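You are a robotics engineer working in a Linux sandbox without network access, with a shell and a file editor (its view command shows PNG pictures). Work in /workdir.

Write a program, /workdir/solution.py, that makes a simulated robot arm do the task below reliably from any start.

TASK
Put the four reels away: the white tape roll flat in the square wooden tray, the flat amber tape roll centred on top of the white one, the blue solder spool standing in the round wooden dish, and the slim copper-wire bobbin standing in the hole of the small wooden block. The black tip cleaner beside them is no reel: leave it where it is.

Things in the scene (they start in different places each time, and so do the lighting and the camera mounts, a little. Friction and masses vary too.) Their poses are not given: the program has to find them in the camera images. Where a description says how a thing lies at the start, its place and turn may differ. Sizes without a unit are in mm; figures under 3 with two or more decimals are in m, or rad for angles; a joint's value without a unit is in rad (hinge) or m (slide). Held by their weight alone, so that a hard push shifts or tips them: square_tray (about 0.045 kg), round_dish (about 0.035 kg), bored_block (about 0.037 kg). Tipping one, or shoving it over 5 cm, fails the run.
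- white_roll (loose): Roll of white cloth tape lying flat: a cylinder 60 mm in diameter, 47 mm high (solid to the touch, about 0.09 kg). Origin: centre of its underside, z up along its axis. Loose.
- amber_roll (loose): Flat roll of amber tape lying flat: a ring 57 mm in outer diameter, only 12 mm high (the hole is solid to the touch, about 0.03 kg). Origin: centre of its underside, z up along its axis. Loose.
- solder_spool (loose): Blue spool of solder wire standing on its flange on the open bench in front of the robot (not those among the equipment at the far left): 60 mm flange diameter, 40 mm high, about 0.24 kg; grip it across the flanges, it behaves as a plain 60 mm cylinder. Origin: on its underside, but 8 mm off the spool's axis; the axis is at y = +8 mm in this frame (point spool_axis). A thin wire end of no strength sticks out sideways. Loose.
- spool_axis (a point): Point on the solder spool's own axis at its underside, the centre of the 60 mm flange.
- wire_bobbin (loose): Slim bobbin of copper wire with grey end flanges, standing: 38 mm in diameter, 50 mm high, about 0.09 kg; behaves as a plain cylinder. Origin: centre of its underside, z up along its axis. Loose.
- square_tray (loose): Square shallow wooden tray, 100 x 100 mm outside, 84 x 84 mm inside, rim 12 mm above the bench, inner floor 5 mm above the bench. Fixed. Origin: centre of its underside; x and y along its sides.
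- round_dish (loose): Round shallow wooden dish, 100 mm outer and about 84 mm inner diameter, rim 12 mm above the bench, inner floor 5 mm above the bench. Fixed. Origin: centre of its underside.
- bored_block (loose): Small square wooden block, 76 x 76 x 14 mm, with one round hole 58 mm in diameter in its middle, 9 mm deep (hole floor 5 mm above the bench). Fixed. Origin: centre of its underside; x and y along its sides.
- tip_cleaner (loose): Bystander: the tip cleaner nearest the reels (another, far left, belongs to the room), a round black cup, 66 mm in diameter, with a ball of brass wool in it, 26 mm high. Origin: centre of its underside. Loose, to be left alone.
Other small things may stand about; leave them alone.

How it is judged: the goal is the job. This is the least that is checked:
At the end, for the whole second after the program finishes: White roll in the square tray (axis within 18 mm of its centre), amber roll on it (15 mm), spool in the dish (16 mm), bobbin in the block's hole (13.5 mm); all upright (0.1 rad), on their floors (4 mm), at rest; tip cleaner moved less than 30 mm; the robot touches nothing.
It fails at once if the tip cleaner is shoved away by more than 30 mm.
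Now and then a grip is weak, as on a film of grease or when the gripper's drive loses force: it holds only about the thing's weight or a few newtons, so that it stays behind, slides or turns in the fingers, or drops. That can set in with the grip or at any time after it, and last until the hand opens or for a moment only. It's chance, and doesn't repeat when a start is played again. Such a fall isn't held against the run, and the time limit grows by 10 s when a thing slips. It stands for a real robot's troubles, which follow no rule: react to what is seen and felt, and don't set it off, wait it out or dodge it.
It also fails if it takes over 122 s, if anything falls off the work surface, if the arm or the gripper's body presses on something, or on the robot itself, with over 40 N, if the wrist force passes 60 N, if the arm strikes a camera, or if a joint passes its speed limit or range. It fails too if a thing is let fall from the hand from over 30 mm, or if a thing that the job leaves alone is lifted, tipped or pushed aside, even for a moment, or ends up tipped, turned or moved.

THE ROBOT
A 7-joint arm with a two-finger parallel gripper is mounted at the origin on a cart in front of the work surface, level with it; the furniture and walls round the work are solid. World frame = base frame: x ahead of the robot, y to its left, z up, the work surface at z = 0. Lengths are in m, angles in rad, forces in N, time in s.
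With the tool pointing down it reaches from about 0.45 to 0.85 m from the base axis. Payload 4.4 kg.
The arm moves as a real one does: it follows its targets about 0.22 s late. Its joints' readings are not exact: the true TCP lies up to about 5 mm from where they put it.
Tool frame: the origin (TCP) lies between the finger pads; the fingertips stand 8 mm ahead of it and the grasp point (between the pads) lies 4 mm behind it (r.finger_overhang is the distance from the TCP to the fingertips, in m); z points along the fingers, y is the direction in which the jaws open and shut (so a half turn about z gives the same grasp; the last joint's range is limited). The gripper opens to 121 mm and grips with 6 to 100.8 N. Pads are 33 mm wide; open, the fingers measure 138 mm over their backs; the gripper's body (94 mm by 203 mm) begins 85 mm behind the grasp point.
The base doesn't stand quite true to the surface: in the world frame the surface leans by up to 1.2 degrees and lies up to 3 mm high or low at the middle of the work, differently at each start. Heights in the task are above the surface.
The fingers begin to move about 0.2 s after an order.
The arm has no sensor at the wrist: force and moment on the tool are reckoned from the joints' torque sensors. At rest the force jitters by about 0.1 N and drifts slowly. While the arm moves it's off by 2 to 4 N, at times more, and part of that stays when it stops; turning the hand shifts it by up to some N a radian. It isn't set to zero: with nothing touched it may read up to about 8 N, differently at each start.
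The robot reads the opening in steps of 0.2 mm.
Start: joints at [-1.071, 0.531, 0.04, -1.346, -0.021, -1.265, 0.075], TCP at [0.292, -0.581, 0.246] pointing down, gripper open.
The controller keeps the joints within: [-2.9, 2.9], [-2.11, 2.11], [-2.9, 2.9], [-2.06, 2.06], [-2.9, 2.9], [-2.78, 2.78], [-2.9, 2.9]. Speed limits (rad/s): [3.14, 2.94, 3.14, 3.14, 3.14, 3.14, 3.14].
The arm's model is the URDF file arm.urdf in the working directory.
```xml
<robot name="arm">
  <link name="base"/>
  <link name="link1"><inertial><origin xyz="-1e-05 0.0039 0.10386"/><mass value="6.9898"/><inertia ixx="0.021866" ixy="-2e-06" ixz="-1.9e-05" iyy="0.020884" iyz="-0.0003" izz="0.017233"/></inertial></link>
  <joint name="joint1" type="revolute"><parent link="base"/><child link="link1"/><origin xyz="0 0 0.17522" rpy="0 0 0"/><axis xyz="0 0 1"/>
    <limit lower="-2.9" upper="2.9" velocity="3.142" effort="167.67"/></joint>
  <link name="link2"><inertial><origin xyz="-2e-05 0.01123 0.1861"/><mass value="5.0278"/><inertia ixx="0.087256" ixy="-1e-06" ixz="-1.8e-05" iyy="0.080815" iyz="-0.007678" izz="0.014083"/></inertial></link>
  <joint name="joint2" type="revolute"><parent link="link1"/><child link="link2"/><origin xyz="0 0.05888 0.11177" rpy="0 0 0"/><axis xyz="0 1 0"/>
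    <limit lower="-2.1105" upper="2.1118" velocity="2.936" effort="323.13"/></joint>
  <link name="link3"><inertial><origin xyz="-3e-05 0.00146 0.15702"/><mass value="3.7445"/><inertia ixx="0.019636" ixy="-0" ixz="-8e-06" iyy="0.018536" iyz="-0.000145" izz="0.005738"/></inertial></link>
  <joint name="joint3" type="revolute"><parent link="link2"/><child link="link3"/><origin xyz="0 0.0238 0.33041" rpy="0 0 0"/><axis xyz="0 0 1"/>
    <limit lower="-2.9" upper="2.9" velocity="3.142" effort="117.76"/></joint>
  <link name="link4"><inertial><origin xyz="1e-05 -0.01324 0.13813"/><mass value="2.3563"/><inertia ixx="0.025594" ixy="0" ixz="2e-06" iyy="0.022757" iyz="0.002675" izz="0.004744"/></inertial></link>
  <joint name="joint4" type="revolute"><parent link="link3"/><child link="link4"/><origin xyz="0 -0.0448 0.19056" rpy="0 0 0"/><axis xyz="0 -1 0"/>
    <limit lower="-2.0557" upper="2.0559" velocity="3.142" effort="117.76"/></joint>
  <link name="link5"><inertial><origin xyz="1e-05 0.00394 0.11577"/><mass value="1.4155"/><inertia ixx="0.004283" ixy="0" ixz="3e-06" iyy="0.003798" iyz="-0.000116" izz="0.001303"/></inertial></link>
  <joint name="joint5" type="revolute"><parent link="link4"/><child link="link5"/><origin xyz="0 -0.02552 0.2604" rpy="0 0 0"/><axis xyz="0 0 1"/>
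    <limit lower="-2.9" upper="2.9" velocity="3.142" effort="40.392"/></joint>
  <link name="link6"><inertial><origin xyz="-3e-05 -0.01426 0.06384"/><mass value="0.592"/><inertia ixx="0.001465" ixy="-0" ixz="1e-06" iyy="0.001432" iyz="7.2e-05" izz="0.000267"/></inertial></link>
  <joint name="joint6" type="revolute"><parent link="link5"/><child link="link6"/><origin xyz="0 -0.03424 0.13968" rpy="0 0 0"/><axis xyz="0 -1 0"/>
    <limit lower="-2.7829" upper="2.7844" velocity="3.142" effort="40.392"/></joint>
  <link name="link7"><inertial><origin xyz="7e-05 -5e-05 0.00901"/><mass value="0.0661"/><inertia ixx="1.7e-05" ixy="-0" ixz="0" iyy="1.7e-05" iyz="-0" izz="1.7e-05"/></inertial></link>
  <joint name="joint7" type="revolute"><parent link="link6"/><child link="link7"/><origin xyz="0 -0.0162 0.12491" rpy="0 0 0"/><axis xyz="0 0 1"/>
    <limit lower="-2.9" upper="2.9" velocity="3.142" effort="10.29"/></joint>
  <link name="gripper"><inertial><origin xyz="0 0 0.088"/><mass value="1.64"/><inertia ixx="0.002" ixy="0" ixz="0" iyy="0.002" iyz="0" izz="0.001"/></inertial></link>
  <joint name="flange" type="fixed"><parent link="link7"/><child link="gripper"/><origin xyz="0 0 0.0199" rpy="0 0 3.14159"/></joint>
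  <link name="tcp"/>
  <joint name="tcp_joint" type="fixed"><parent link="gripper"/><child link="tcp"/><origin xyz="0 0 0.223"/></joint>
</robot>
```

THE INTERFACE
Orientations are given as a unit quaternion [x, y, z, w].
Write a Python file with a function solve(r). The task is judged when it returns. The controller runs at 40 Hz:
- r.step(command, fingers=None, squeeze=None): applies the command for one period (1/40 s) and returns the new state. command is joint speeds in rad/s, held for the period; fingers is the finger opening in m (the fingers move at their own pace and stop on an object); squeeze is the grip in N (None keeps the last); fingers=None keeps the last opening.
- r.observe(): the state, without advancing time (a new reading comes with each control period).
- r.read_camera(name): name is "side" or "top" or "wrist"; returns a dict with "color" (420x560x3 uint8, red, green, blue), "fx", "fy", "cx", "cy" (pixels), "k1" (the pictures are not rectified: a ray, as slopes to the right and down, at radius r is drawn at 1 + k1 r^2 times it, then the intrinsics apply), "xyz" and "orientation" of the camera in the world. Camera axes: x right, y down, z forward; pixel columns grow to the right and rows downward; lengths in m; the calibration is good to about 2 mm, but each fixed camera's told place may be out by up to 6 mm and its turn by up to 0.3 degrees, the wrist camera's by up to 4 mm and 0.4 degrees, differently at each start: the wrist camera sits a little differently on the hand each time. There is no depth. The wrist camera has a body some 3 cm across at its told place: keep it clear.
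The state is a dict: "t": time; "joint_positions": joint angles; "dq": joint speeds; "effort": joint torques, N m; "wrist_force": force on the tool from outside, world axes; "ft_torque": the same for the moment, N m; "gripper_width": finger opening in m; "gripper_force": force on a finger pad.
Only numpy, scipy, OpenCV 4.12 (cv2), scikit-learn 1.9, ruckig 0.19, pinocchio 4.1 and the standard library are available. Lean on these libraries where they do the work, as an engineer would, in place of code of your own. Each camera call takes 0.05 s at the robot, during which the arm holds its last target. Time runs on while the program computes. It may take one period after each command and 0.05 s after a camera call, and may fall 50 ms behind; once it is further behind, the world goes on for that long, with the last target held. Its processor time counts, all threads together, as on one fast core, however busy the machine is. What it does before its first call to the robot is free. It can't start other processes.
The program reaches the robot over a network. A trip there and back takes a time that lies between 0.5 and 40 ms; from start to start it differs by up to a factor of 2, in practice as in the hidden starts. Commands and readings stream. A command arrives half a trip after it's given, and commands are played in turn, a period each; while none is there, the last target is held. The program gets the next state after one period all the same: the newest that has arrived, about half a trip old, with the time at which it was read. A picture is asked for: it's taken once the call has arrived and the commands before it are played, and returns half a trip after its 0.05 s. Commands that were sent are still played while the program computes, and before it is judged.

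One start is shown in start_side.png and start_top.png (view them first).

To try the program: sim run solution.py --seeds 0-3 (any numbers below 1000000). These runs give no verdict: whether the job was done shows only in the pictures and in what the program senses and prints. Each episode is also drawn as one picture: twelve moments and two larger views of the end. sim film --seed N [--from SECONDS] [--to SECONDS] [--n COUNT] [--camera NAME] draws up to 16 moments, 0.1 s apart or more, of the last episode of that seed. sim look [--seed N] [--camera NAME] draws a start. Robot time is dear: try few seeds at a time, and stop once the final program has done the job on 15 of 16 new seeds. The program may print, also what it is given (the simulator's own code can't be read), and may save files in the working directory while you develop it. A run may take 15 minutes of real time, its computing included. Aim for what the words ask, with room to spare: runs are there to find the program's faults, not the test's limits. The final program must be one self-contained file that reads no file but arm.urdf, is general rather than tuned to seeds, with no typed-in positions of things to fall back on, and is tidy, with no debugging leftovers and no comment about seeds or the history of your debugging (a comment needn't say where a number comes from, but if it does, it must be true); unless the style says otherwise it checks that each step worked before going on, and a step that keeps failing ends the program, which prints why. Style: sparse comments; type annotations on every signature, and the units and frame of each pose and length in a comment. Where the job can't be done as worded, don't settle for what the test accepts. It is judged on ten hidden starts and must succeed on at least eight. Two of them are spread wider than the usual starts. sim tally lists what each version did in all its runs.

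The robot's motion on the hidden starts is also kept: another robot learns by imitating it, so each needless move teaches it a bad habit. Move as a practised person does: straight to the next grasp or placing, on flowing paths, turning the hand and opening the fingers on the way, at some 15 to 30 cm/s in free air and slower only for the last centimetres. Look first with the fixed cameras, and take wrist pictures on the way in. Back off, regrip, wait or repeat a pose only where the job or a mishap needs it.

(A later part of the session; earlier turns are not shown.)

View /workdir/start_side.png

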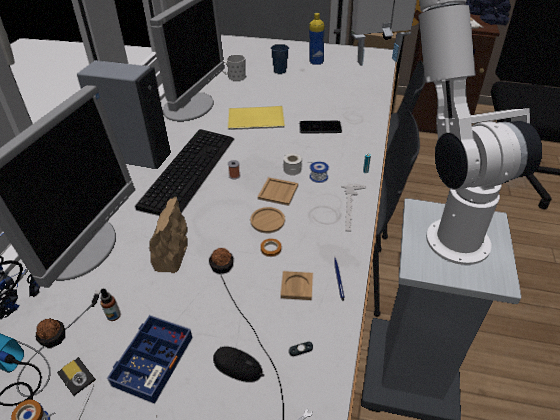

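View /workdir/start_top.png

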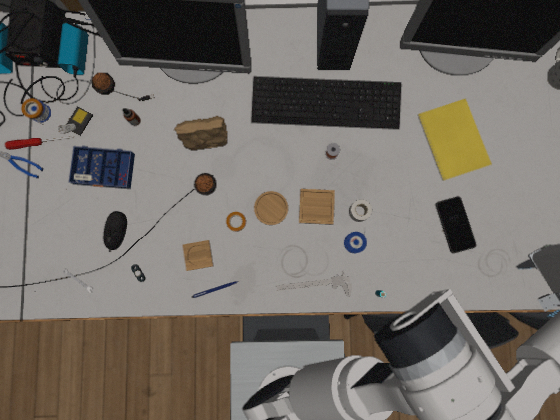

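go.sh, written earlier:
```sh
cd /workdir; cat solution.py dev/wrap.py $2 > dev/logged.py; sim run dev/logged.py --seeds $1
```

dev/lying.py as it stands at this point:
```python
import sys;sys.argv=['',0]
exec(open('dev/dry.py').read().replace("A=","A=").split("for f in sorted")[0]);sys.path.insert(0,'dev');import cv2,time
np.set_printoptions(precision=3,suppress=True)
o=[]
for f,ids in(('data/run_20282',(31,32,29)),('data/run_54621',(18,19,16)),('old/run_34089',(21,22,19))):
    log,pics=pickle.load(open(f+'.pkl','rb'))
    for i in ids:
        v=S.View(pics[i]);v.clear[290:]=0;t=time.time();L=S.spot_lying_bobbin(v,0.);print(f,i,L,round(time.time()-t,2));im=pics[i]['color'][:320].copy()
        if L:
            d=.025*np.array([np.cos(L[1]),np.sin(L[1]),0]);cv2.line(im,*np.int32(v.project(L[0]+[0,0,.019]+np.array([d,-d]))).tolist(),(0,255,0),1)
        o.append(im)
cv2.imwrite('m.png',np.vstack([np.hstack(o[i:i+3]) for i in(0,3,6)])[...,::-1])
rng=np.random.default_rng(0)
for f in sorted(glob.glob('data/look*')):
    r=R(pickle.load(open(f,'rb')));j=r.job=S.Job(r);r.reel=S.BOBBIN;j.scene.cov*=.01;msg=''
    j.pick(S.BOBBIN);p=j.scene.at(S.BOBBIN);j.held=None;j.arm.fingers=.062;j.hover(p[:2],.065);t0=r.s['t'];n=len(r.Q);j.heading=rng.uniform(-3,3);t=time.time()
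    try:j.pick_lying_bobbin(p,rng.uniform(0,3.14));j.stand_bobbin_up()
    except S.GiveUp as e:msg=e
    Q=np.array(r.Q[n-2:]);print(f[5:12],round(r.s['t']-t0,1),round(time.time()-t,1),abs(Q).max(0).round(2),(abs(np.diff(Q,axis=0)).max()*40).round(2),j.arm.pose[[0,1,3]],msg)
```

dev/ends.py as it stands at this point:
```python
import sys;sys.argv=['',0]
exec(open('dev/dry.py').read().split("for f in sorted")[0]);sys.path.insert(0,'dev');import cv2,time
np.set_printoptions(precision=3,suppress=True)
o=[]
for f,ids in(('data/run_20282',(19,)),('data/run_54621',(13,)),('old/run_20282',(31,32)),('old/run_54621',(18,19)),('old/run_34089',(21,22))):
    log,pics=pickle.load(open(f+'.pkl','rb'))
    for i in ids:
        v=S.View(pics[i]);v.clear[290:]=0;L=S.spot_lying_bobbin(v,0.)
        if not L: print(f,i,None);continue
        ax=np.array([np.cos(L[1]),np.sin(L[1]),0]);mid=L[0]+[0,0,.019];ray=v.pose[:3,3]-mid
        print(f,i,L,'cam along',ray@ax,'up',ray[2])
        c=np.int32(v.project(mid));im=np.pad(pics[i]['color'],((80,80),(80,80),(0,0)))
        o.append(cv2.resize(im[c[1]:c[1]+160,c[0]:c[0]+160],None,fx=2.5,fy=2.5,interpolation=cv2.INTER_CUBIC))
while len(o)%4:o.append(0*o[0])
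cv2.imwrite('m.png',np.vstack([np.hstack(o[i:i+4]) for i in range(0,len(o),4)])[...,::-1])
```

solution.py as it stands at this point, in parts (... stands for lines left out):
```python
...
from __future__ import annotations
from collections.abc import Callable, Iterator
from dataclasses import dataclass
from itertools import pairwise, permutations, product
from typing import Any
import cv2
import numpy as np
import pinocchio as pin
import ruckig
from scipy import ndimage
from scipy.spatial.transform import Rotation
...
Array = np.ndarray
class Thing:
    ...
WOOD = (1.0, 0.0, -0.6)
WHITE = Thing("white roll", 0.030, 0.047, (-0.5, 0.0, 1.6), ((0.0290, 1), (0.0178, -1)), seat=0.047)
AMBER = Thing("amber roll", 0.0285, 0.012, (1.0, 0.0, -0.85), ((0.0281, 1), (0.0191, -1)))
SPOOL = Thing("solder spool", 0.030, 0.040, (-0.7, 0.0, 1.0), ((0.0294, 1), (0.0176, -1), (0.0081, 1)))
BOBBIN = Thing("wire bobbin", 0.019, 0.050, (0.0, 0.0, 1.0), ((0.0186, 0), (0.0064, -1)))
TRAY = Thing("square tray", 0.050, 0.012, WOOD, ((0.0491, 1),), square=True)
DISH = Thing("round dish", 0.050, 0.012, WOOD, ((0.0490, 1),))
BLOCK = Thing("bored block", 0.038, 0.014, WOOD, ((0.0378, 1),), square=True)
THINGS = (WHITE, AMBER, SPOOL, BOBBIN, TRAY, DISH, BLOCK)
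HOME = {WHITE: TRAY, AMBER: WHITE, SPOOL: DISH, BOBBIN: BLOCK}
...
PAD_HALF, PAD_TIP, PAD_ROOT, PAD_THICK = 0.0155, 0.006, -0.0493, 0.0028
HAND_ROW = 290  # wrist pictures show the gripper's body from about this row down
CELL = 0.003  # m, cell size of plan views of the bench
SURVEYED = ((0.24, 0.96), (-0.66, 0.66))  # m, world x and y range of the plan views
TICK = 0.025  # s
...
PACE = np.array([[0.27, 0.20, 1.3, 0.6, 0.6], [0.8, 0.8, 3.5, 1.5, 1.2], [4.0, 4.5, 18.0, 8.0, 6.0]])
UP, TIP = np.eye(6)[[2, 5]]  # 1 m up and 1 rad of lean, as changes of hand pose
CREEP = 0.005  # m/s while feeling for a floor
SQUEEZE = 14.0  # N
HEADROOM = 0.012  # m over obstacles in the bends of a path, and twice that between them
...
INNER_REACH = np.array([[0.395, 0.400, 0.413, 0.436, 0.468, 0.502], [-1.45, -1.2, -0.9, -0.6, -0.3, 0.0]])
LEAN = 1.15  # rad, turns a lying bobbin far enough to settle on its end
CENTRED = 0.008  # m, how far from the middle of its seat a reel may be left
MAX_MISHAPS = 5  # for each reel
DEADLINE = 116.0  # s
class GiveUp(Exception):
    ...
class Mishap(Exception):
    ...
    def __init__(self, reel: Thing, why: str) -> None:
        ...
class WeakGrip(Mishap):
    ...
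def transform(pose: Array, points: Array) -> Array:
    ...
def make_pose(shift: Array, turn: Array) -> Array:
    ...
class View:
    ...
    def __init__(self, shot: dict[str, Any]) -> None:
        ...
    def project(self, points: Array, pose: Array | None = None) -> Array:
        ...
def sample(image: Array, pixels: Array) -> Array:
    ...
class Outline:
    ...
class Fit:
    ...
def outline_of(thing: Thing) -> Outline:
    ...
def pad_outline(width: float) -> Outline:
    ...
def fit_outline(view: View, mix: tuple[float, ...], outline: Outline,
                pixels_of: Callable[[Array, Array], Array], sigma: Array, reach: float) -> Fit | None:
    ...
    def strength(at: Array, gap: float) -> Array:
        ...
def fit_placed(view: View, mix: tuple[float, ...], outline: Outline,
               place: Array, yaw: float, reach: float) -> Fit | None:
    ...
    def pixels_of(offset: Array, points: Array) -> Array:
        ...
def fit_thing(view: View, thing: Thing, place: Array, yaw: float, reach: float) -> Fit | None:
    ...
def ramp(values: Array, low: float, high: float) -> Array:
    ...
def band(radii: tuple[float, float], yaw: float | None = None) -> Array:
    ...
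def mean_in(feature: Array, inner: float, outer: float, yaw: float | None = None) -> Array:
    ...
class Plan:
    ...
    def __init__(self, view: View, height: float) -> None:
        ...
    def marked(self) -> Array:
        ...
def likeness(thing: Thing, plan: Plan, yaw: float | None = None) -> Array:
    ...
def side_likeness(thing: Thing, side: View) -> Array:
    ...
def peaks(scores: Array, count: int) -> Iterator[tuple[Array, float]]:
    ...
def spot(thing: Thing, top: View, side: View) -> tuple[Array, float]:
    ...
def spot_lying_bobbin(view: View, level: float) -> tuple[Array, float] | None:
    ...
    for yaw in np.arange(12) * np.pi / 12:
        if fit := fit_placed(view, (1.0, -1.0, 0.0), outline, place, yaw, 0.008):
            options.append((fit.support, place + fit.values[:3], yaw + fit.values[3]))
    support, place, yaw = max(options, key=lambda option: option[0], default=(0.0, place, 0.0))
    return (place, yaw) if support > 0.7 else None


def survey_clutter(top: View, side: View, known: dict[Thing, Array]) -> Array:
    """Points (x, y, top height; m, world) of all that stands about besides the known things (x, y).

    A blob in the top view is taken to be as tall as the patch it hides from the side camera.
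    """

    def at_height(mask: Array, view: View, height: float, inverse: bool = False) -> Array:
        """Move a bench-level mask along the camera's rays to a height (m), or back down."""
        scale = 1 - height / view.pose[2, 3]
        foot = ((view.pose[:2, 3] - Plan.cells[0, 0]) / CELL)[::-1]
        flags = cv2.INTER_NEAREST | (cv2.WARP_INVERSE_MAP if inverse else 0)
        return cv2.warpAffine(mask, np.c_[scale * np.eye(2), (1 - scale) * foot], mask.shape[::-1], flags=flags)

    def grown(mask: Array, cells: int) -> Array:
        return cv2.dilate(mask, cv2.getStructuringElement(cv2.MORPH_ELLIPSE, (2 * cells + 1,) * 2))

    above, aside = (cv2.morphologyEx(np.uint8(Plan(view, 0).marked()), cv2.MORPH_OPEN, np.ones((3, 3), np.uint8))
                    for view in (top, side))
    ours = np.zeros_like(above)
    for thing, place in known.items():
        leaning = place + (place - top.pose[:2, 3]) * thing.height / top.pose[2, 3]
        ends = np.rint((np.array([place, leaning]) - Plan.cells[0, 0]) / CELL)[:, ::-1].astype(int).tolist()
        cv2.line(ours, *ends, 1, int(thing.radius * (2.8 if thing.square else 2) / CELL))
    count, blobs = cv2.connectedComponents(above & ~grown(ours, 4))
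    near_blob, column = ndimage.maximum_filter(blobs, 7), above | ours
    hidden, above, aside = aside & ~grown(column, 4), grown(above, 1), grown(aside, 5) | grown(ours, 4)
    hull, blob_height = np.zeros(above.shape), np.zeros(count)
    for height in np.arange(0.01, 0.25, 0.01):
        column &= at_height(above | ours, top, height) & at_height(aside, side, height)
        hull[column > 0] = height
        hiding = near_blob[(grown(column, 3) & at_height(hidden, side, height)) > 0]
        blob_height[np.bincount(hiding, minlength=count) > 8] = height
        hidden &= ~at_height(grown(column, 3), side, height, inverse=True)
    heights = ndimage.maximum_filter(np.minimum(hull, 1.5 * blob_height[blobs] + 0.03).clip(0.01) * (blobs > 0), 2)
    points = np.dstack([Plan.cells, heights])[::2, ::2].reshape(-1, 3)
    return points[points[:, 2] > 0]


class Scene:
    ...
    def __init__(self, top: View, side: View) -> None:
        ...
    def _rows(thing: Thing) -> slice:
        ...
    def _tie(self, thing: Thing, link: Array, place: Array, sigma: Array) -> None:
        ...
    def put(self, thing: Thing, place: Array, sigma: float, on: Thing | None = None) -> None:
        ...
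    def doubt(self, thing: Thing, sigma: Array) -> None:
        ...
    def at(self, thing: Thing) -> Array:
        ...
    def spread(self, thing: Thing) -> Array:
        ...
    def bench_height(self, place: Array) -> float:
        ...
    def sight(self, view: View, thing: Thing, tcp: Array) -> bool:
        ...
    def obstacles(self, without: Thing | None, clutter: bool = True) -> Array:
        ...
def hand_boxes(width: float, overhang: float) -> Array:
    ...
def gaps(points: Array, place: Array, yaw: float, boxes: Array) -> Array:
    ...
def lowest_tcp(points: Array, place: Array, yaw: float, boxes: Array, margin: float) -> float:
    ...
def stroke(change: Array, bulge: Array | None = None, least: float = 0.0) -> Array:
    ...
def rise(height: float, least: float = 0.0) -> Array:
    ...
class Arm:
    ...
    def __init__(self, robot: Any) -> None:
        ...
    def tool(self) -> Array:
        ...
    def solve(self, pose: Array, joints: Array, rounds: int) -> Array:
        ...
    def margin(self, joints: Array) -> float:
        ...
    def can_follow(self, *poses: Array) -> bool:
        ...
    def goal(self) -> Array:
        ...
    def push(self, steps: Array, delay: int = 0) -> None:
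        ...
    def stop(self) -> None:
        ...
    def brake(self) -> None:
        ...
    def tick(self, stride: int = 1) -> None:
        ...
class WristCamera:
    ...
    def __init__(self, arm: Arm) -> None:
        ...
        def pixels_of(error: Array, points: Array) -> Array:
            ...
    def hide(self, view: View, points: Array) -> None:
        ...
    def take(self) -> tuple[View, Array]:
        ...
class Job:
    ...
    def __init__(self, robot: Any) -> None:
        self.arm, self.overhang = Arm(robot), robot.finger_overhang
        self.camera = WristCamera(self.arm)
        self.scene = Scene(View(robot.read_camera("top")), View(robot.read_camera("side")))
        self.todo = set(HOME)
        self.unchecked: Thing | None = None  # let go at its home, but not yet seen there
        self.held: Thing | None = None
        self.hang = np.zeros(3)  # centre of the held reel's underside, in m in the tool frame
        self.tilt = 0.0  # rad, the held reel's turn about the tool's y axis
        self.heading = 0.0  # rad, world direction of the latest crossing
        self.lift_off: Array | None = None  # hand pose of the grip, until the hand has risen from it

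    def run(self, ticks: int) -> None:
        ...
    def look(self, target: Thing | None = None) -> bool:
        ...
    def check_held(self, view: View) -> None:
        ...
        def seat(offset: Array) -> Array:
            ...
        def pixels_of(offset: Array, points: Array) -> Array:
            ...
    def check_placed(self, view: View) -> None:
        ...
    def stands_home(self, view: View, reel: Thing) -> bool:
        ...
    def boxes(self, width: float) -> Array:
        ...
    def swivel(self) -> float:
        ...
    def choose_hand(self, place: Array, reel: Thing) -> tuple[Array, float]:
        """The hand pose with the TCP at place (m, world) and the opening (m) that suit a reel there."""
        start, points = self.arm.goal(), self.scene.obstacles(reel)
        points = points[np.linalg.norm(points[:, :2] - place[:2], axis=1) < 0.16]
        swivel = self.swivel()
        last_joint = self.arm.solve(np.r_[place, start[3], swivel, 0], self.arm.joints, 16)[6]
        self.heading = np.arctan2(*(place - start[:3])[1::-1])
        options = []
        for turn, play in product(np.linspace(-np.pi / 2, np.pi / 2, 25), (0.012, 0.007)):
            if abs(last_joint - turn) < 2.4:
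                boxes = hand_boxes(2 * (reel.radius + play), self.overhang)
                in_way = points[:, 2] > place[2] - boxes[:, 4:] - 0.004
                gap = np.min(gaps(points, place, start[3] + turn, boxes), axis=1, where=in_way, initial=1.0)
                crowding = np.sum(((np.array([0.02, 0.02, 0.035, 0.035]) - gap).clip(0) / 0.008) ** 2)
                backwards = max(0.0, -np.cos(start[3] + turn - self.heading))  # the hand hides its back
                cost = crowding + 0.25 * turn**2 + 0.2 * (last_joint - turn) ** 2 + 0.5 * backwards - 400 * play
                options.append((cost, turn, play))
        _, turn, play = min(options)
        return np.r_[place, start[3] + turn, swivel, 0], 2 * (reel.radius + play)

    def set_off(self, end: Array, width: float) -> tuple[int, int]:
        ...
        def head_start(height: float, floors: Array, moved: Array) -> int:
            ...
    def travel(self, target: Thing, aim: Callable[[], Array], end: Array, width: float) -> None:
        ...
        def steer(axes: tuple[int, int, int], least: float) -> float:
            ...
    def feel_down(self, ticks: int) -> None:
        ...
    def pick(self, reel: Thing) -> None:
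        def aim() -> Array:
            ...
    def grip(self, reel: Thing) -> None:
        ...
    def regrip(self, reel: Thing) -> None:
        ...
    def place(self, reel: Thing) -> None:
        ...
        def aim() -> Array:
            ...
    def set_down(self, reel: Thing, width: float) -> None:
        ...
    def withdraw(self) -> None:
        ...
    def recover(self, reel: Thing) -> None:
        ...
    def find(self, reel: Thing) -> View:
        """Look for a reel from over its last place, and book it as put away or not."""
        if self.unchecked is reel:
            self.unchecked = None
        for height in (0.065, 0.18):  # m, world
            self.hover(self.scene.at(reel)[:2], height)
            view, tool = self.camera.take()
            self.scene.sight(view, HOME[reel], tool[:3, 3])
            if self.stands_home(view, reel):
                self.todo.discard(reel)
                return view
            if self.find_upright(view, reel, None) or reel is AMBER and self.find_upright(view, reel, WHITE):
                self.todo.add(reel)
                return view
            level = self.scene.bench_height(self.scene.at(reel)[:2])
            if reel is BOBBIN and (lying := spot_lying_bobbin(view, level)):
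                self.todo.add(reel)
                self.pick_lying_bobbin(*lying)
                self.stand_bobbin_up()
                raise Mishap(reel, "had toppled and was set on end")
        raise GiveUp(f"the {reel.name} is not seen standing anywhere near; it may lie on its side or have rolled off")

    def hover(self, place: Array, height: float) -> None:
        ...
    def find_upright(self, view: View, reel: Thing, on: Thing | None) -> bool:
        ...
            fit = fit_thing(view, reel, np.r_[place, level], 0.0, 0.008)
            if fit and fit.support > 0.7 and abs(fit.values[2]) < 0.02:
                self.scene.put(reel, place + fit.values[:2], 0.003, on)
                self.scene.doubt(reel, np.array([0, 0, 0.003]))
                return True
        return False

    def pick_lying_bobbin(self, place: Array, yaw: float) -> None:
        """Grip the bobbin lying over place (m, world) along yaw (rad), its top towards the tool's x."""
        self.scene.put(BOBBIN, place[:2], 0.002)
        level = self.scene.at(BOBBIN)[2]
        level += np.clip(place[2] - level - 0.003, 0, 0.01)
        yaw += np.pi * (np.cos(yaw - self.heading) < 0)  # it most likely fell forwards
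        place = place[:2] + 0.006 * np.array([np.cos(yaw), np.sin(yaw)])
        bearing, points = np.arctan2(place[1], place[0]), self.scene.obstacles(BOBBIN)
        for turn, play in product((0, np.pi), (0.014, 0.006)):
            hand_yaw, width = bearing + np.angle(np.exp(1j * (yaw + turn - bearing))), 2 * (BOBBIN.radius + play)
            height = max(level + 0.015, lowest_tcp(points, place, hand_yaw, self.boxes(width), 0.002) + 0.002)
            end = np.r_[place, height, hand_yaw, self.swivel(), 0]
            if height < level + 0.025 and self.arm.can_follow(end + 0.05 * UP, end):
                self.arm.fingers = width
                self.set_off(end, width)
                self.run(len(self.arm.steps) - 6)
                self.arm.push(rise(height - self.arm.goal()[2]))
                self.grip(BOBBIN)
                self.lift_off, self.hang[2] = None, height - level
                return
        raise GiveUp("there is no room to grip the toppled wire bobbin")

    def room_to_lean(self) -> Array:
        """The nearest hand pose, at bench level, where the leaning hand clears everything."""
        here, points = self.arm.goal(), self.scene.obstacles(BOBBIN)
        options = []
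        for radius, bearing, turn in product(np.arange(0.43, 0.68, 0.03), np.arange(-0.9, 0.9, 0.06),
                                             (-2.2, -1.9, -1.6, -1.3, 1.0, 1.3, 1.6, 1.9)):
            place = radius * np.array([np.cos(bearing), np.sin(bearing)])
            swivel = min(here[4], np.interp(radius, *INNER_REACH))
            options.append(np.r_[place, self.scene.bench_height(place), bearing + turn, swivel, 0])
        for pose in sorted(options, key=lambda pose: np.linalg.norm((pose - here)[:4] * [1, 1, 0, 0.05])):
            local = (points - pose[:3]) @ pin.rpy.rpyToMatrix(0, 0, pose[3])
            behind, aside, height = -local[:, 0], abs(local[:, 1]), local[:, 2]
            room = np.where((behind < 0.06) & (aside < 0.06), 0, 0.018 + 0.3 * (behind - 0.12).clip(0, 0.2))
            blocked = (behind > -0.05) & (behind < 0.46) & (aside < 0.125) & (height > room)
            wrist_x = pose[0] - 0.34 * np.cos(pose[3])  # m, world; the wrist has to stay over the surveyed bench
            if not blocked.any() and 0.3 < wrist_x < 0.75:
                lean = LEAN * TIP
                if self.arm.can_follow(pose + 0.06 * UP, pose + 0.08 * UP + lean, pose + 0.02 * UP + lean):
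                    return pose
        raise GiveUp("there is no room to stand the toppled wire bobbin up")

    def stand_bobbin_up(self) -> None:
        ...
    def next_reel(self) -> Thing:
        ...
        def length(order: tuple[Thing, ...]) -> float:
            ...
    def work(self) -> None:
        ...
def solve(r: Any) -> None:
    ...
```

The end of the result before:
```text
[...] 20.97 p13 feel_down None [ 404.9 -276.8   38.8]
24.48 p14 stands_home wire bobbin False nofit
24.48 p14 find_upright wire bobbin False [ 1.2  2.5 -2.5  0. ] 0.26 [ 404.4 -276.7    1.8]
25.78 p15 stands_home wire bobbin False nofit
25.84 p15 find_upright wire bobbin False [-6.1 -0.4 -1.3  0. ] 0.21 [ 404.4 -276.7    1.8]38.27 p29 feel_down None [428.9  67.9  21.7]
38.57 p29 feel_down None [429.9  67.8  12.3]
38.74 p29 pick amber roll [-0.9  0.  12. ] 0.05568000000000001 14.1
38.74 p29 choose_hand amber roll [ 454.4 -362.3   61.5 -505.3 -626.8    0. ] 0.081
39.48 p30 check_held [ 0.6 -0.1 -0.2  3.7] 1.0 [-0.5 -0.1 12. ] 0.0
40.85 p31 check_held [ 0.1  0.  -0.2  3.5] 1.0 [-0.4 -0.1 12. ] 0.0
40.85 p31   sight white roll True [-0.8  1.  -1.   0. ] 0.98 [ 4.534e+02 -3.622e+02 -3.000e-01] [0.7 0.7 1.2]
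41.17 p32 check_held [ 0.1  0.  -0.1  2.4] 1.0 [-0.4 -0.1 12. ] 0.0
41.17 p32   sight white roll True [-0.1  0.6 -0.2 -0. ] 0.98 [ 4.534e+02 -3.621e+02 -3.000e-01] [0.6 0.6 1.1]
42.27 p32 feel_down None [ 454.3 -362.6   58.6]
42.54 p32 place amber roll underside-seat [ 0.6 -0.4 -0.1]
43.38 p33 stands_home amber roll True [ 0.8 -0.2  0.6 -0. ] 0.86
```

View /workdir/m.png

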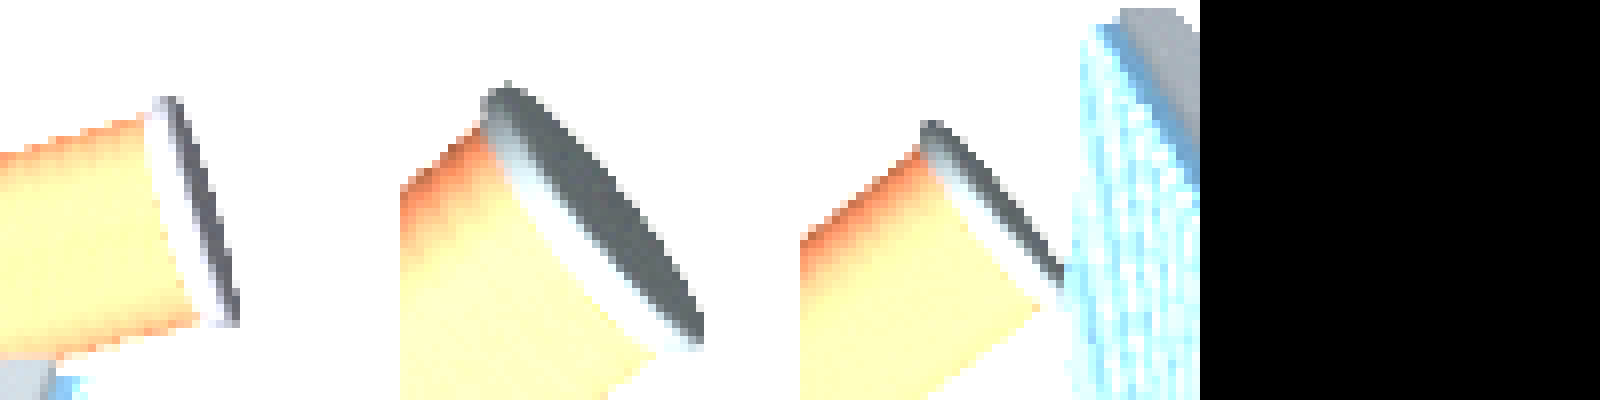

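```bash
cd /workdir && export OPENBLAS_NUM_THREADS=1 && cp solution.py dev/before_hub.py && python3 - <<'E'
s=open('solution.py').read()
s=s.replace('''def survey_clutter(''','''def shows_hub(view: View, place: Array, yaw: float) -> bool:
    """Whether the bobbin lying over place (m, world) has its dark hub, so its top, towards yaw (rad)."""
    aside, along = np.meshgrid([-0.012, 0.0, 0.012], BOBBIN.height / 2 + np.linspace(-0.007, 0.007, 29))
    points = transform(make_pose(place, [0, 0, yaw]), np.dstack([along, aside, 0 * along + BOBBIN.radius]))
    left, middle, right = sample(view.image, view.project(points)).mean(-1).min(0)
    return bool(middle < 0.8 * min(left, right))


def survey_clutter(''')
a=s.index('    def pick_lying_bobbin');b=s.index('    def room_to_lean')
s=s[:a]+'''    def hands_along(self, place: Array, yaw: float, step: float) -> list[Array]:
        """Reachable hand poses at place (m, world), turned from yaw by multiples of step (rad), nearest first."""
        here = self.arm.goal()
        yaw += step * np.round((here[3] - yaw) / step)
        poses = [np.r_[place, yaw + turn, self.swivel(), 0] for turn in (0, -step, step)]
        return [pose for pose in poses if self.arm.can_follow(here, pose + 0.05 * UP, pose)]

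    def top_of_lying_bobbin(self, place: Array, yaw: float) -> tuple[Array, float]:
        """Look along the bobbin lying over place (m, world) at yaw (rad); returns both anew, yaw to its top."""
        self.scene.put(BOBBIN, place[:2], 0.002)
        for pose in self.hands_along(place + [0, 0, 0.045], yaw, np.pi)[:1]:
            self.set_off(pose, self.arm.fingers)
            self.run(len(self.arm.steps) + 8)
            view, _ = self.camera.take()
            place, yaw = spot_lying_bobbin(view, self.scene.bench_height(place[:2])) or (place, yaw)
            yaw += np.pi * (np.cos(yaw - pose[3]) < 0)
            return place, yaw + np.pi * (not shows_hub(view, place, yaw))
        raise GiveUp("the toppled wire bobbin is out of reach")

    def pick_lying_bobbin(self, place: Array, yaw: float) -> None:
        """Grip the bobbin lying over place (m, world) with its top, and the tool's x, towards yaw (rad)."""
        self.scene.put(BOBBIN, place[:2], 0.002)
        level = self.scene.at(BOBBIN)[2]
        level += np.clip(place[2] - level - 0.003, 0, 0.01)
        place, points = place[:2] + 0.006 * np.array([np.cos(yaw), np.sin(yaw)]), self.scene.obstacles(BOBBIN)
        for end, play in product(self.hands_along(np.r_[place, level + 0.015], yaw, 2 * np.pi), (0.014, 0.006)):
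            width = 2 * (BOBBIN.radius + play)
            height = max(end[2], lowest_tcp(points, place, yaw, self.boxes(width), 0.002) + 0.002)
            if height < level + 0.025:
                self.arm.fingers = width
                self.set_off(end + (height - end[2]) * UP, width)
                self.run(len(self.arm.steps) - 6)
                self.arm.push(rise(height - self.arm.goal()[2]))
                self.grip(BOBBIN)
                self.lift_off, self.hang[2] = None, height - level
                return
        raise GiveUp("there is no room to grip the toppled wire bobbin")

'''+s[b:]
s=s.replace("self.pick_lying_bobbin(*lying)","self.pick_lying_bobbin(*self.top_of_lying_bobbin(*lying))")
s=s.replace("        self.heading = 0.0  # rad, world direction of the latest crossing\n","")
s=s.replace("self.heading = np.arctan2","heading = np.arctan2").replace("turn - self.heading","turn - heading")
open('solution.py','w').write(s)
E
grep -n heading solution.py; awk 'length>120' solution.py; cat dev/wrap.py | head -60; cat dev/dry.py
```

```text
743:        heading = np.arctan2(*(place - start[:3])[1::-1])
751:                backwards = max(0.0, -np.cos(start[3] + turn - heading))  # the hand hides its back


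import pickle, time
_solve = solve
class Rec:
    def __init__(s, r): s.r=r; s.finger_overhang=r.finger_overhang; s.log=[]; s.pics=[]; s.ev=[]
    def observe(s): return s.r.observe()
    def step(s,c,f=None,q=None):
        f=HOOK(s,f)
        o=s.r.step(c,f,q); s.log.append(dict(o,cmd=np.array(c),f=f,pc=J[0].arm.pose.copy(),held=J[0].held.name if J[0].held else None)); return o
    def read_camera(s,n):
        c=s.r.read_camera(n); s.pics.append(dict(c,name=n,state=s.r.observe(),i=len(s.log))); return c
J=[];R=[]
def HOOK(s,f): return f
def P(*a): R[0].ev.append(f"{R[0].r.observe()['t']:.2f} p{len(R[0].pics)-1} "+' '.join(str(np.round(x*1e3,1)) if isinstance(x,np.ndarray) else str(x) for x in a))
_i=Job.__init__
def _init(self,r): J.append(self); _i(self,r); P('mount',self.camera.error[:3,3]); [P(t.name,self.scene.at(t)) for t in THINGS]
Job.__init__=_init
_f=fit_outline
LAST=[None]
def fit_outline(*a):
    LAST[0]=_f(*a); return LAST[0]
def lf(): f=LAST[0]; return (f.values,round(f.support,2)) if f else ('nofit',)
_s=Scene.sight
def _sight(self,v,t,tcp):
    ok=_s(self,v,t,tcp)
    if LAST[0]: P('  sight',t.name,ok,*lf(),self.at(t),self.spread(t))
    return ok
Scene.sight=_sight
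def trace(name,after):
    g=getattr(Job,name)
    def w(self,*a):
        o=g(self,*a); P(name,*after(self,a,o)); return o
    setattr(Job,name,w)
trace('check_held',lambda s,a,o:(*lf(),s.hang,round(s.tilt,3)))
trace('stands_home',lambda s,a,o:(a[1].name,o,*lf()))
trace('choose_hand',lambda s,a,o:(a[1].name,o[0],o[1]))
trace('feel_down',lambda s,a,o:(o,s.arm.tool()[:3,3]))
trace('pick',lambda s,a,o:(a[0].name,s.hang,s.arm.state['gripper_width'],round(s.arm.state['gripper_force'],1)))
trace('place',lambda s,a,o:(a[0].name,'underside-seat',transform(s.arm.tool(),s.hang)-s.scene.at(HOME[a[0]])-[0,0,HOME[a[0]].seat]))
def solve(r):
    rec=Rec(r);R.append(rec)
    try: _solve(rec)
    finally:
        key=int(rec.pics[1]['xyz'][0]*1e6)%100000
        try:
            j=J[0];top=View(r.read_camera('top'));rec.pics.append(dict(r.read_camera('side'),name='side'))
        except Exception as e: print(e)
        print('key',key)
        open(f'data/run_{key}.txt','w').write('\n'.join(rec.ev))
        pickle.dump((rec.log,rec.pics),open(f'data/run_{key}.pkl','wb'))
trace('find_upright',lambda s,a,o:(a[1].name,o,*lf(),s.scene.at(a[1])))
trace('pick_lying_bobbin',lambda s,a,o:(a[0],a[1],s.hang,s.arm.state['gripper_width']))
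trace('room_to_lean',lambda s,a,o:(o,))
# kinematic dry run with a dummy robot: catches coding errors without robot time
import sys,types,pickle,glob,numpy as np
S=types.ModuleType('S');sys.modules['S']=S;exec(open('solution.py').read(),S.__dict__)
c0=pickle.load(open('data/cap_0_85921.pkl','rb'))
class R:
    finger_overhang=.008
    def __init__(s,d):s.d=d;s.s=dict(c0['state']);s.Q=[];s.P=[]
    def observe(s):return s.s
    def read_camera(s,n):return c0[n] if n=='wrist' else s.d[n]
    def step(s,c,f,q):
        j=s.job;w=f if not(s.reel and f<2*s.reel.radius) else 2*s.reel.radius
        s.s=dict(s.s,t=s.s['t']+.025,joint_positions=s.s['joint_positions']+c*.025,gripper_width=w,gripper_force=16.*(w>f));s.Q.append(s.s['joint_positions'])
        s.s['wrist_force']=np.array([0,0,20.*bool(j.held and j.arm.pose[2]-j.hang[2]<j.scene.at(S.HOME[j.held])[2]+S.HOME[j.held].seat and np.linalg.norm(j.arm.pose[:2]-j.scene.at(S.HOME[j.held])[:2])<.01)])
        p=j.arm.pose;pts=j.scene.obstacles(j.held or s.reel);pts=pts[~((j.held is S.AMBER or j.unchecked is S.AMBER)&(np.linalg.norm(pts[:,:2]-j.scene.at(S.WHITE)[:2],axis=1)<.033))];b=j.boxes(w)[:4]
        pts=pts[np.linalg.norm(pts[:,:2]-p[:2],axis=1)<.16]
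        g=np.hypot(S.gaps(pts,p,p[3],b),(p[2]-b[:,4:]-pts[:,2]).clip(0)).min(1,initial=1)
        s.P.append(np.r_[p,g]);return s.s
S.Scene.sight=lambda *a:True;S.Job.stands_home=lambda *a:True
pk=S.Job.pick
def pick(j,reel):j.arm.robot.reel=reel;pk(j,reel)
S.Job.pick=pick
for f in sorted(glob.glob('data/cap*')+glob.glob('data/look*'))[:int(sys.argv[1])]:
    r=R(pickle.load(open(f,'rb')));r.job=S.Job(r);r.job.scene.cov*=.01
    try:r.job.work()
    except S.GiveUp as e:print(e)
    sc=S.Scene(S.View(r.d['top']),S.View(r.d['side']));print('clutter gap',round(min(np.linalg.norm(sc.clutter[:,:2]-sc.at(t)[:2],axis=1).min()-t.radius for t in S.HOME)*1e3),end=' ')
    Q=np.array(r.Q);P=np.array(r.P)
    print(f[5:12],round(r.s['t'],1),'maxq',abs(Q).max(0).round(2),'dq',(abs(np.diff(Q,axis=0)).max()*40).round(2),'gaps',(P[:,6:].min(0)*1e3).round(),'zmax',P[100:,2].max().round(3),'sw',P[-1,4].round(2))
```

```bash
cd /workdir && export OPENBLAS_NUM_THREADS=1 && python3 - <<'E'
s=open('solution.py').read()
s=s.replace("self.arm.can_follow(here, pose + 0.05 * UP, pose)]","self.arm.can_follow(here, (here + pose) / 2, pose)]")
a=s.index("        for pose in self.hands_along(place + [0, 0, 0.045]");b=s.index("    def pick_lying_bobbin")
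s=s[:a]+'''        poses = self.hands_along(place + [0, 0, 0.045], yaw, np.pi)
        if not poses:
            raise GiveUp("the toppled wire bobbin is out of reach")
        self.set_off(poses[0], self.arm.fingers)
        self.run(len(self.arm.steps) + 8)
        view, _ = self.camera.take()
        place, yaw = spot_lying_bobbin(view, self.scene.bench_height(place[:2])) or (place, yaw)
        yaw += np.pi * (np.cos(yaw - poses[0][3]) < 0)  # the end that the camera sees
        return place, yaw + np.pi * (not shows_hub(view, place, yaw))

'''+s[b:]
open('solution.py','w').write(s)
s=open('dev/lying.py').read()
s=s.replace("'data/run_20282'","'old/run_20282'").replace("'data/run_54621'","'old/run_54621'").replace("j.pick_lying_bobbin(p,rng.uniform(0,3.14))","j.pick_lying_bobbin(*j.top_of_lying_bobbin(p,rng.uniform(0,3.14)))").replace("rng=np.random.default_rng(0)","rng=np.random.default_rng(0);S.shows_hub=lambda *a:rng.random()<.5;S.spot_lying_bobbin=lambda *a:None")
open('dev/lying.py','w').write(s)
E
cat >> dev/wrap.py <<'E'
_h=shows_hub
def shows_hub(v,p,y):
    o=_h(v,p,y);a,b=np.meshgrid([-0.012,0.0,0.012],.025+np.linspace(-.007,.007,29))
    P('hub',o,p,y,sample(v.image,v.project(transform(make_pose(p,[0,0,y]),np.dstack([b,a,0*a+.019])))).mean(-1).min(0)/1e3);return o
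E
python3 dev/lying.py; python3 dev/dry.py 2
```

```text
old/run_20282 31 (array([ 0.415,  0.134, -0.001]), np.float64(1.8793922493809228)) 0.1
old/run_20282 32 (array([ 0.415,  0.134, -0.   ]), np.float64(1.8763714765319457)) 0.09
old/run_20282 29 None 0.06
old/run_54621 18 None 0.1
old/run_54621 19 (array([ 0.461,  0.168, -0.006]), np.float64(1.7650163102067318)) 0.09
old/run_54621 16 None 0.05
old/run_34089 21 (array([ 0.467, -0.014,  0.004]), np.float64(2.6662994943047407)) 0.09
old/run_34089 22 (array([ 0.441, -0.062,  0.   ]), np.float64(2.66166016817153)) 0.09
old/run_34089 19 None 0.05
look_10 11.5 1.1 [0.36 1.2  0.65 1.77 1.73 1.71 2.79] 1.3 [ 0.6   -0.109  0.82 ] 
look_11 1.0 0.1 [0.26 0.52 0.39 1.97 0.29 0.73 0.29] 0.64 [ 0.456 -0.048 -0.588] there is no room to grip the toppled wire bobbin
look_12 14.0 1.3 [0.38 1.   0.01 2.   1.1  1.34 2.79] 1.29 [0.497 0.154 1.6  ] 
look_13 11.1 1.0 [0.61 1.32 0.71 1.92 0.76 0.91 2.45] 1.32 [ 0.446 -0.267 -1.84 ] 
look_14 1.1 0.1 [0.12 0.51 0.   1.87 0.   0.77 0.44] 0.92 [0.531 0.024 0.105] there is no room to grip the toppled wire bobbin
look_15 0.6 0.1 [0.06 0.57 0.24 1.81 0.18 0.8  0.18] 0.14 [ 0.525 -0.096 -0.431] there is no room to grip the toppled wire bobbin
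look_16 11.7 1.1 [0.42 1.35 0.68 1.54 0.69 1.11 2.33] 1.28 [ 0.594 -0.309 -1.78 ] 
look_17 13.6 1.3 [0.61 1.2  0.35 1.93 0.92 1.83 2.86] 1.29 [0.476 0.116 2.14 ] 
look_18 15.8 1.8 [1.36 1.35 0.72 1.83 0.77 1.08 2.33] 1.29 [ 0.468  0.145 -1.3  ] 
look_19 13.9 1.6 [0.65 1.32 0.76 1.55 1.65 1.89 2.66] 1.29 [0.63  0.115 1.48 ] 
look_20 13.3 1.6 [1.26 1.31 0.58 1.97 0.65 1.4  2.43] 1.32 [ 0.447  0.2   -1.48 ] 
look_21 13.1 1.8 [1.17 1.31 0.68 1.99 0.54 1.04 2.41] 1.29 [ 0.423 -0.077 -1.78 ] 
look_22 14.0 1.7 [0.72 1.14 0.38 2.01 0.58 1.18 2.75] 1.29 [ 0.395 -0.237 -2.14 ] 
look_23 11.2 1.3 [0.25 1.18 0.34 1.62 0.93 1.1  2.58] 1.17 [ 0.594 -0.309 -1.78 ] 
look_24 13.7 1.7 [0.75 1.15 0.33 1.69 1.35 1.58 2.63] 1.29 [ 0.584 -0.261  0.88 ] 
look_25 14.3 2.1 [0.31 1.3  0.31 1.86 0.33 1.75 2.61] 1.3 [ 0.429 -0.294 -2.8  ] 
look_26 3.7 0.5 [0.06 0.83 0.65 1.54 0.56 1.   2.89] 1.29 [ 0.556 -0.216 -3.653] the path leaves the arm's reach
look_27 11.5 1.5 [0.36 1.21 0.57 1.74 1.45 1.74 2.8 ] 1.28 [ 0.579 -0.035  1.24 ] 
look_28 11.5 1.6 [0.31 1.18 0.6  1.71 1.72 1.65 2.73] 1.29 [ 0.635 -0.077  0.88 ] 
look_29 11.8 1.6 [0.83 1.19 0.31 1.99 0.9  1.81 2.84] 1.35 [ 0.42  -0.252  1.36 ] 
look_30 13.3 1.7 [0.6  1.31 0.68 1.99 0.7  1.04 2.41] 1.32 [ 0.369 -0.221 -2.14 ] 
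look_31 14.4 1.7 [1.02 1.31 0.68 2.   0.54 1.04 2.41] 1.3 [ 0.427 -0.051 -1.72 ] 
look_32 11.9 1.5 [1.02 1.2  0.38 1.97 0.39 1.41 2.62] 1.42 [ 0.447  0.109 -1.66 ] 
look_33 1.6 0.2 [0.52 0.94 0.61 1.25 0.54 1.12 2.16] 1.3 [ 0.681  0.123 -1.166] there is no room to grip the toppled wire bobbin
clutter gap 52 cap_0_8 20.9 maxq [1.34 1.04 0.61 2.   0.64 1.26 0.49] dq 1.72 gaps [ 8.  8. 40. 75.] zmax 0.143 sw -0.61
clutter gap 75 cap_1_1 23.2 maxq [1.07 0.96 0.5  2.   0.52 1.26 0.7 ] dq 1.39 gaps [ 8.  8. 39. 60.] zmax 0.143 sw -0.5
```

```bash
cd /workdir && export OPENBLAS_NUM_THREADS=1 && python3 - <<'E'
s=open('solution.py').read()
old='''                lean = LEAN * TIP
                if self.arm.can_follow(pose + 0.06 * UP, pose + 0.08 * UP + lean, pose + 0.02 * UP + lean):
'''
new='''                above, leaning = pose + 0.06 * UP, pose + 0.08 * UP + LEAN * TIP
                if self.arm.can_follow(here, (here + above) / 2, above, leaning, leaning - 0.06 * UP):
'''
assert old in s
open('solution.py','w').write(s.replace(old,new))
E
python3 dev/lying.py | tail -24 | cut -c1-130; sh dev/go.sh 106-107 dev/drop.py; grep -h "hub\|pick_lying" data/run_*.txt
```

```text
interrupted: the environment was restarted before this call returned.
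```

Call bash:
```json
{"restart": true}
```

```bash
cd /workdir; nproc; pgrep -af "sim run|lying" ; grep -n "above, leaning" solution.py; python3 -m py_compile solution.py && echo compiles; awk 'length>120' solution.py; timeout 20 sim tally | tail -5; ls -lt data/run_* pics | head -12; grep -h "hub" data/run_*.txt
```

```text
4
1031:                above, leaning = pose + 0.06 * UP, pose + 0.08 * UP + LEAN * TIP
1032:                if self.arm.can_follow(here, (here + above) / 2, above, leaning, leaning - 0.06 * UP):
compiles
version 6, dev/logged.py: 6 runs, on seeds 100-105; peak wrist force 19 N, highest fall 0 mm, largest shift of a thing to be left alone 0 mm
version 7, dev/logged.py: 2 runs, on seeds 106-107; peak wrist force 15 N, highest fall 57 mm, largest shift of a thing to be left alone 0 mm
version 8, dev/logged.py: 2 runs, on seeds 106-107; peak wrist force 16 N, highest fall 49 mm, largest shift of a thing to be left alone 0 mm
version 9, dev/logged.py: 2 runs, on seeds 106-107; peak wrist force 16 N, highest fall 41 mm, largest shift of a thing to be left alone 0 mm
The program as it stands hasn't run.
-rw-r--r-- 1 agent agent 26415087 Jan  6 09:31 data/run_54621.pkl
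-rw-r--r-- 1 agent agent     8752 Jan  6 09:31 data/run_54621.txt
-rw-r--r-- 1 agent agent 17698890 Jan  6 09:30 data/run_20282.pkl
-rw-r--r-- 1 agent agent     4782 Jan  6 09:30 data/run_20282.txt

pics:
total 40904
-rw-r--r-- 1 agent agent 581907 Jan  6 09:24 part_3_107.png
-rw-r--r-- 1 agent agent 405267 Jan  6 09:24 part_2_107.png
-rw-r--r-- 1 agent agent 862824 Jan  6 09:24 film_27_107.png
-rw-r--r-- 1 agent agent 881327 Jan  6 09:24 film_27_106.png
-rw-r--r-- 1 agent agent 457137 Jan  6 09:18 part_1_106.png
19.91 p20 hub False [431.3 158.5  -2.1] 5.0251323674965125 [49.  37.3 46.7]
13.94 p14 hub False [474.4 156.   -4.9] 4.7434938543920655 [29.3 29.  30. ]
```

```bash
cd /workdir; sed -i 's/middle < 0.8 \* min(left, right)/middle < 0.9 * min(left, right)/' solution.py; grep -n "min(left, right)" solution.py; md5sum solution.py; tail -n 5 data/run_20282.txt; echo; echo ---; tail -n 4 data/run_54621.txt; echo; grep -h "stands_home.*True" data/run_54621.txt; timeout 200 sim run solution.py --seeds 200-203
```

```text
361:    return bool(middle < 0.9 * min(left, right))
d200427333dd92340e1b994e96efd69c  solution.py
32.73 p21 stands_home wire bobbin False nofit
32.78 p21 find_upright wire bobbin False nofit [546.   65.8   1. ]
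34.02 p22   sight bored block True [-2.4 -0.2  0.2  6.9] 0.94 [ 443.4 -148.3   -2.6] [1.  0.9 0.9]
34.02 p22 stands_home wire bobbin False nofit
34.08 p22 find_upright wire bobbin False [  6.  -13.2  -5.    0. ] 0.26 [546.   65.8   1. ]
---
42.38 p33   sight white roll True [ 0.2  0.1  1.6 -0. ] 0.98 [ 657.6 -168.5    5. ] [0.6 0.5 0.9]
43.33 p33 feel_down None [ 658.  -168.4   63.6]
43.61 p33 place amber roll underside-seat [0.5 0.1 0.1]
44.44 p34 stands_home amber roll True [ 0.2  0.3 -0.2  0. ] 1.0
7.10 p9 stands_home solder spool True [ 0.4 -0.2  0.5  0. ] 0.97
33.04 p22 stands_home wire bobbin True [-0.6  0.2 -2.3  0. ] 0.94
39.42 p28 stands_home white roll True [ 0.5  0.1  0.5 -0. ] 0.99
44.44 p34 stands_home amber roll True [ 0.2  0.3 -0.2  0. ] 1.0
seed 200: ran (26.44 s, 0.88 s of it while the program computed)
  peaks (forces smoothed over 0.04 s; joint_speed as a share of its limit): {'wrist_N': 18.6, 'joint_speed': 0.44}
  printed:
    All four reels are put away.
seed 201: ran (30.63 s, 0.91 s of it while the program computed)
  peaks (forces smoothed over 0.04 s; joint_speed as a share of its limit): {'wrist_N': 11.35, 'joint_speed': 0.26}
  printed:
    15.5 s, solder spool: slipped out of the fingers
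    All four reels are put away.
seed 202: ran (33.26 s, 0.9 s of it while the program computed)
  peaks (forces smoothed over 0.04 s; joint_speed as a share of its limit): {'wrist_N': 8.78, 'joint_speed': 0.24}
  printed:
    4.3 s, white roll: the grip is weak
    11.6 s, wire bobbin: the grip is weak
    18.5 s, solder spool: slipped out of the fingers
    All four reels are put away.
seed 203: ran (25.74 s, 0.88 s of it while the program computed)
  peaks (forces smoothed over 0.04 s; joint_speed as a share of its limit): {'wrist_N': 8.78, 'joint_speed': 0.31}
  printed:
    All four reels are put away.
seed 200 drawn, picture: /workdir/pics/film_33_200.png
seed 201 drawn, picture: /workdir/pics/film_33_201.png
seed 202 drawn, picture: /workdir/pics/film_33_202.png
seed 203 drawn, picture: /workdir/pics/film_33_203.png
4 run
```

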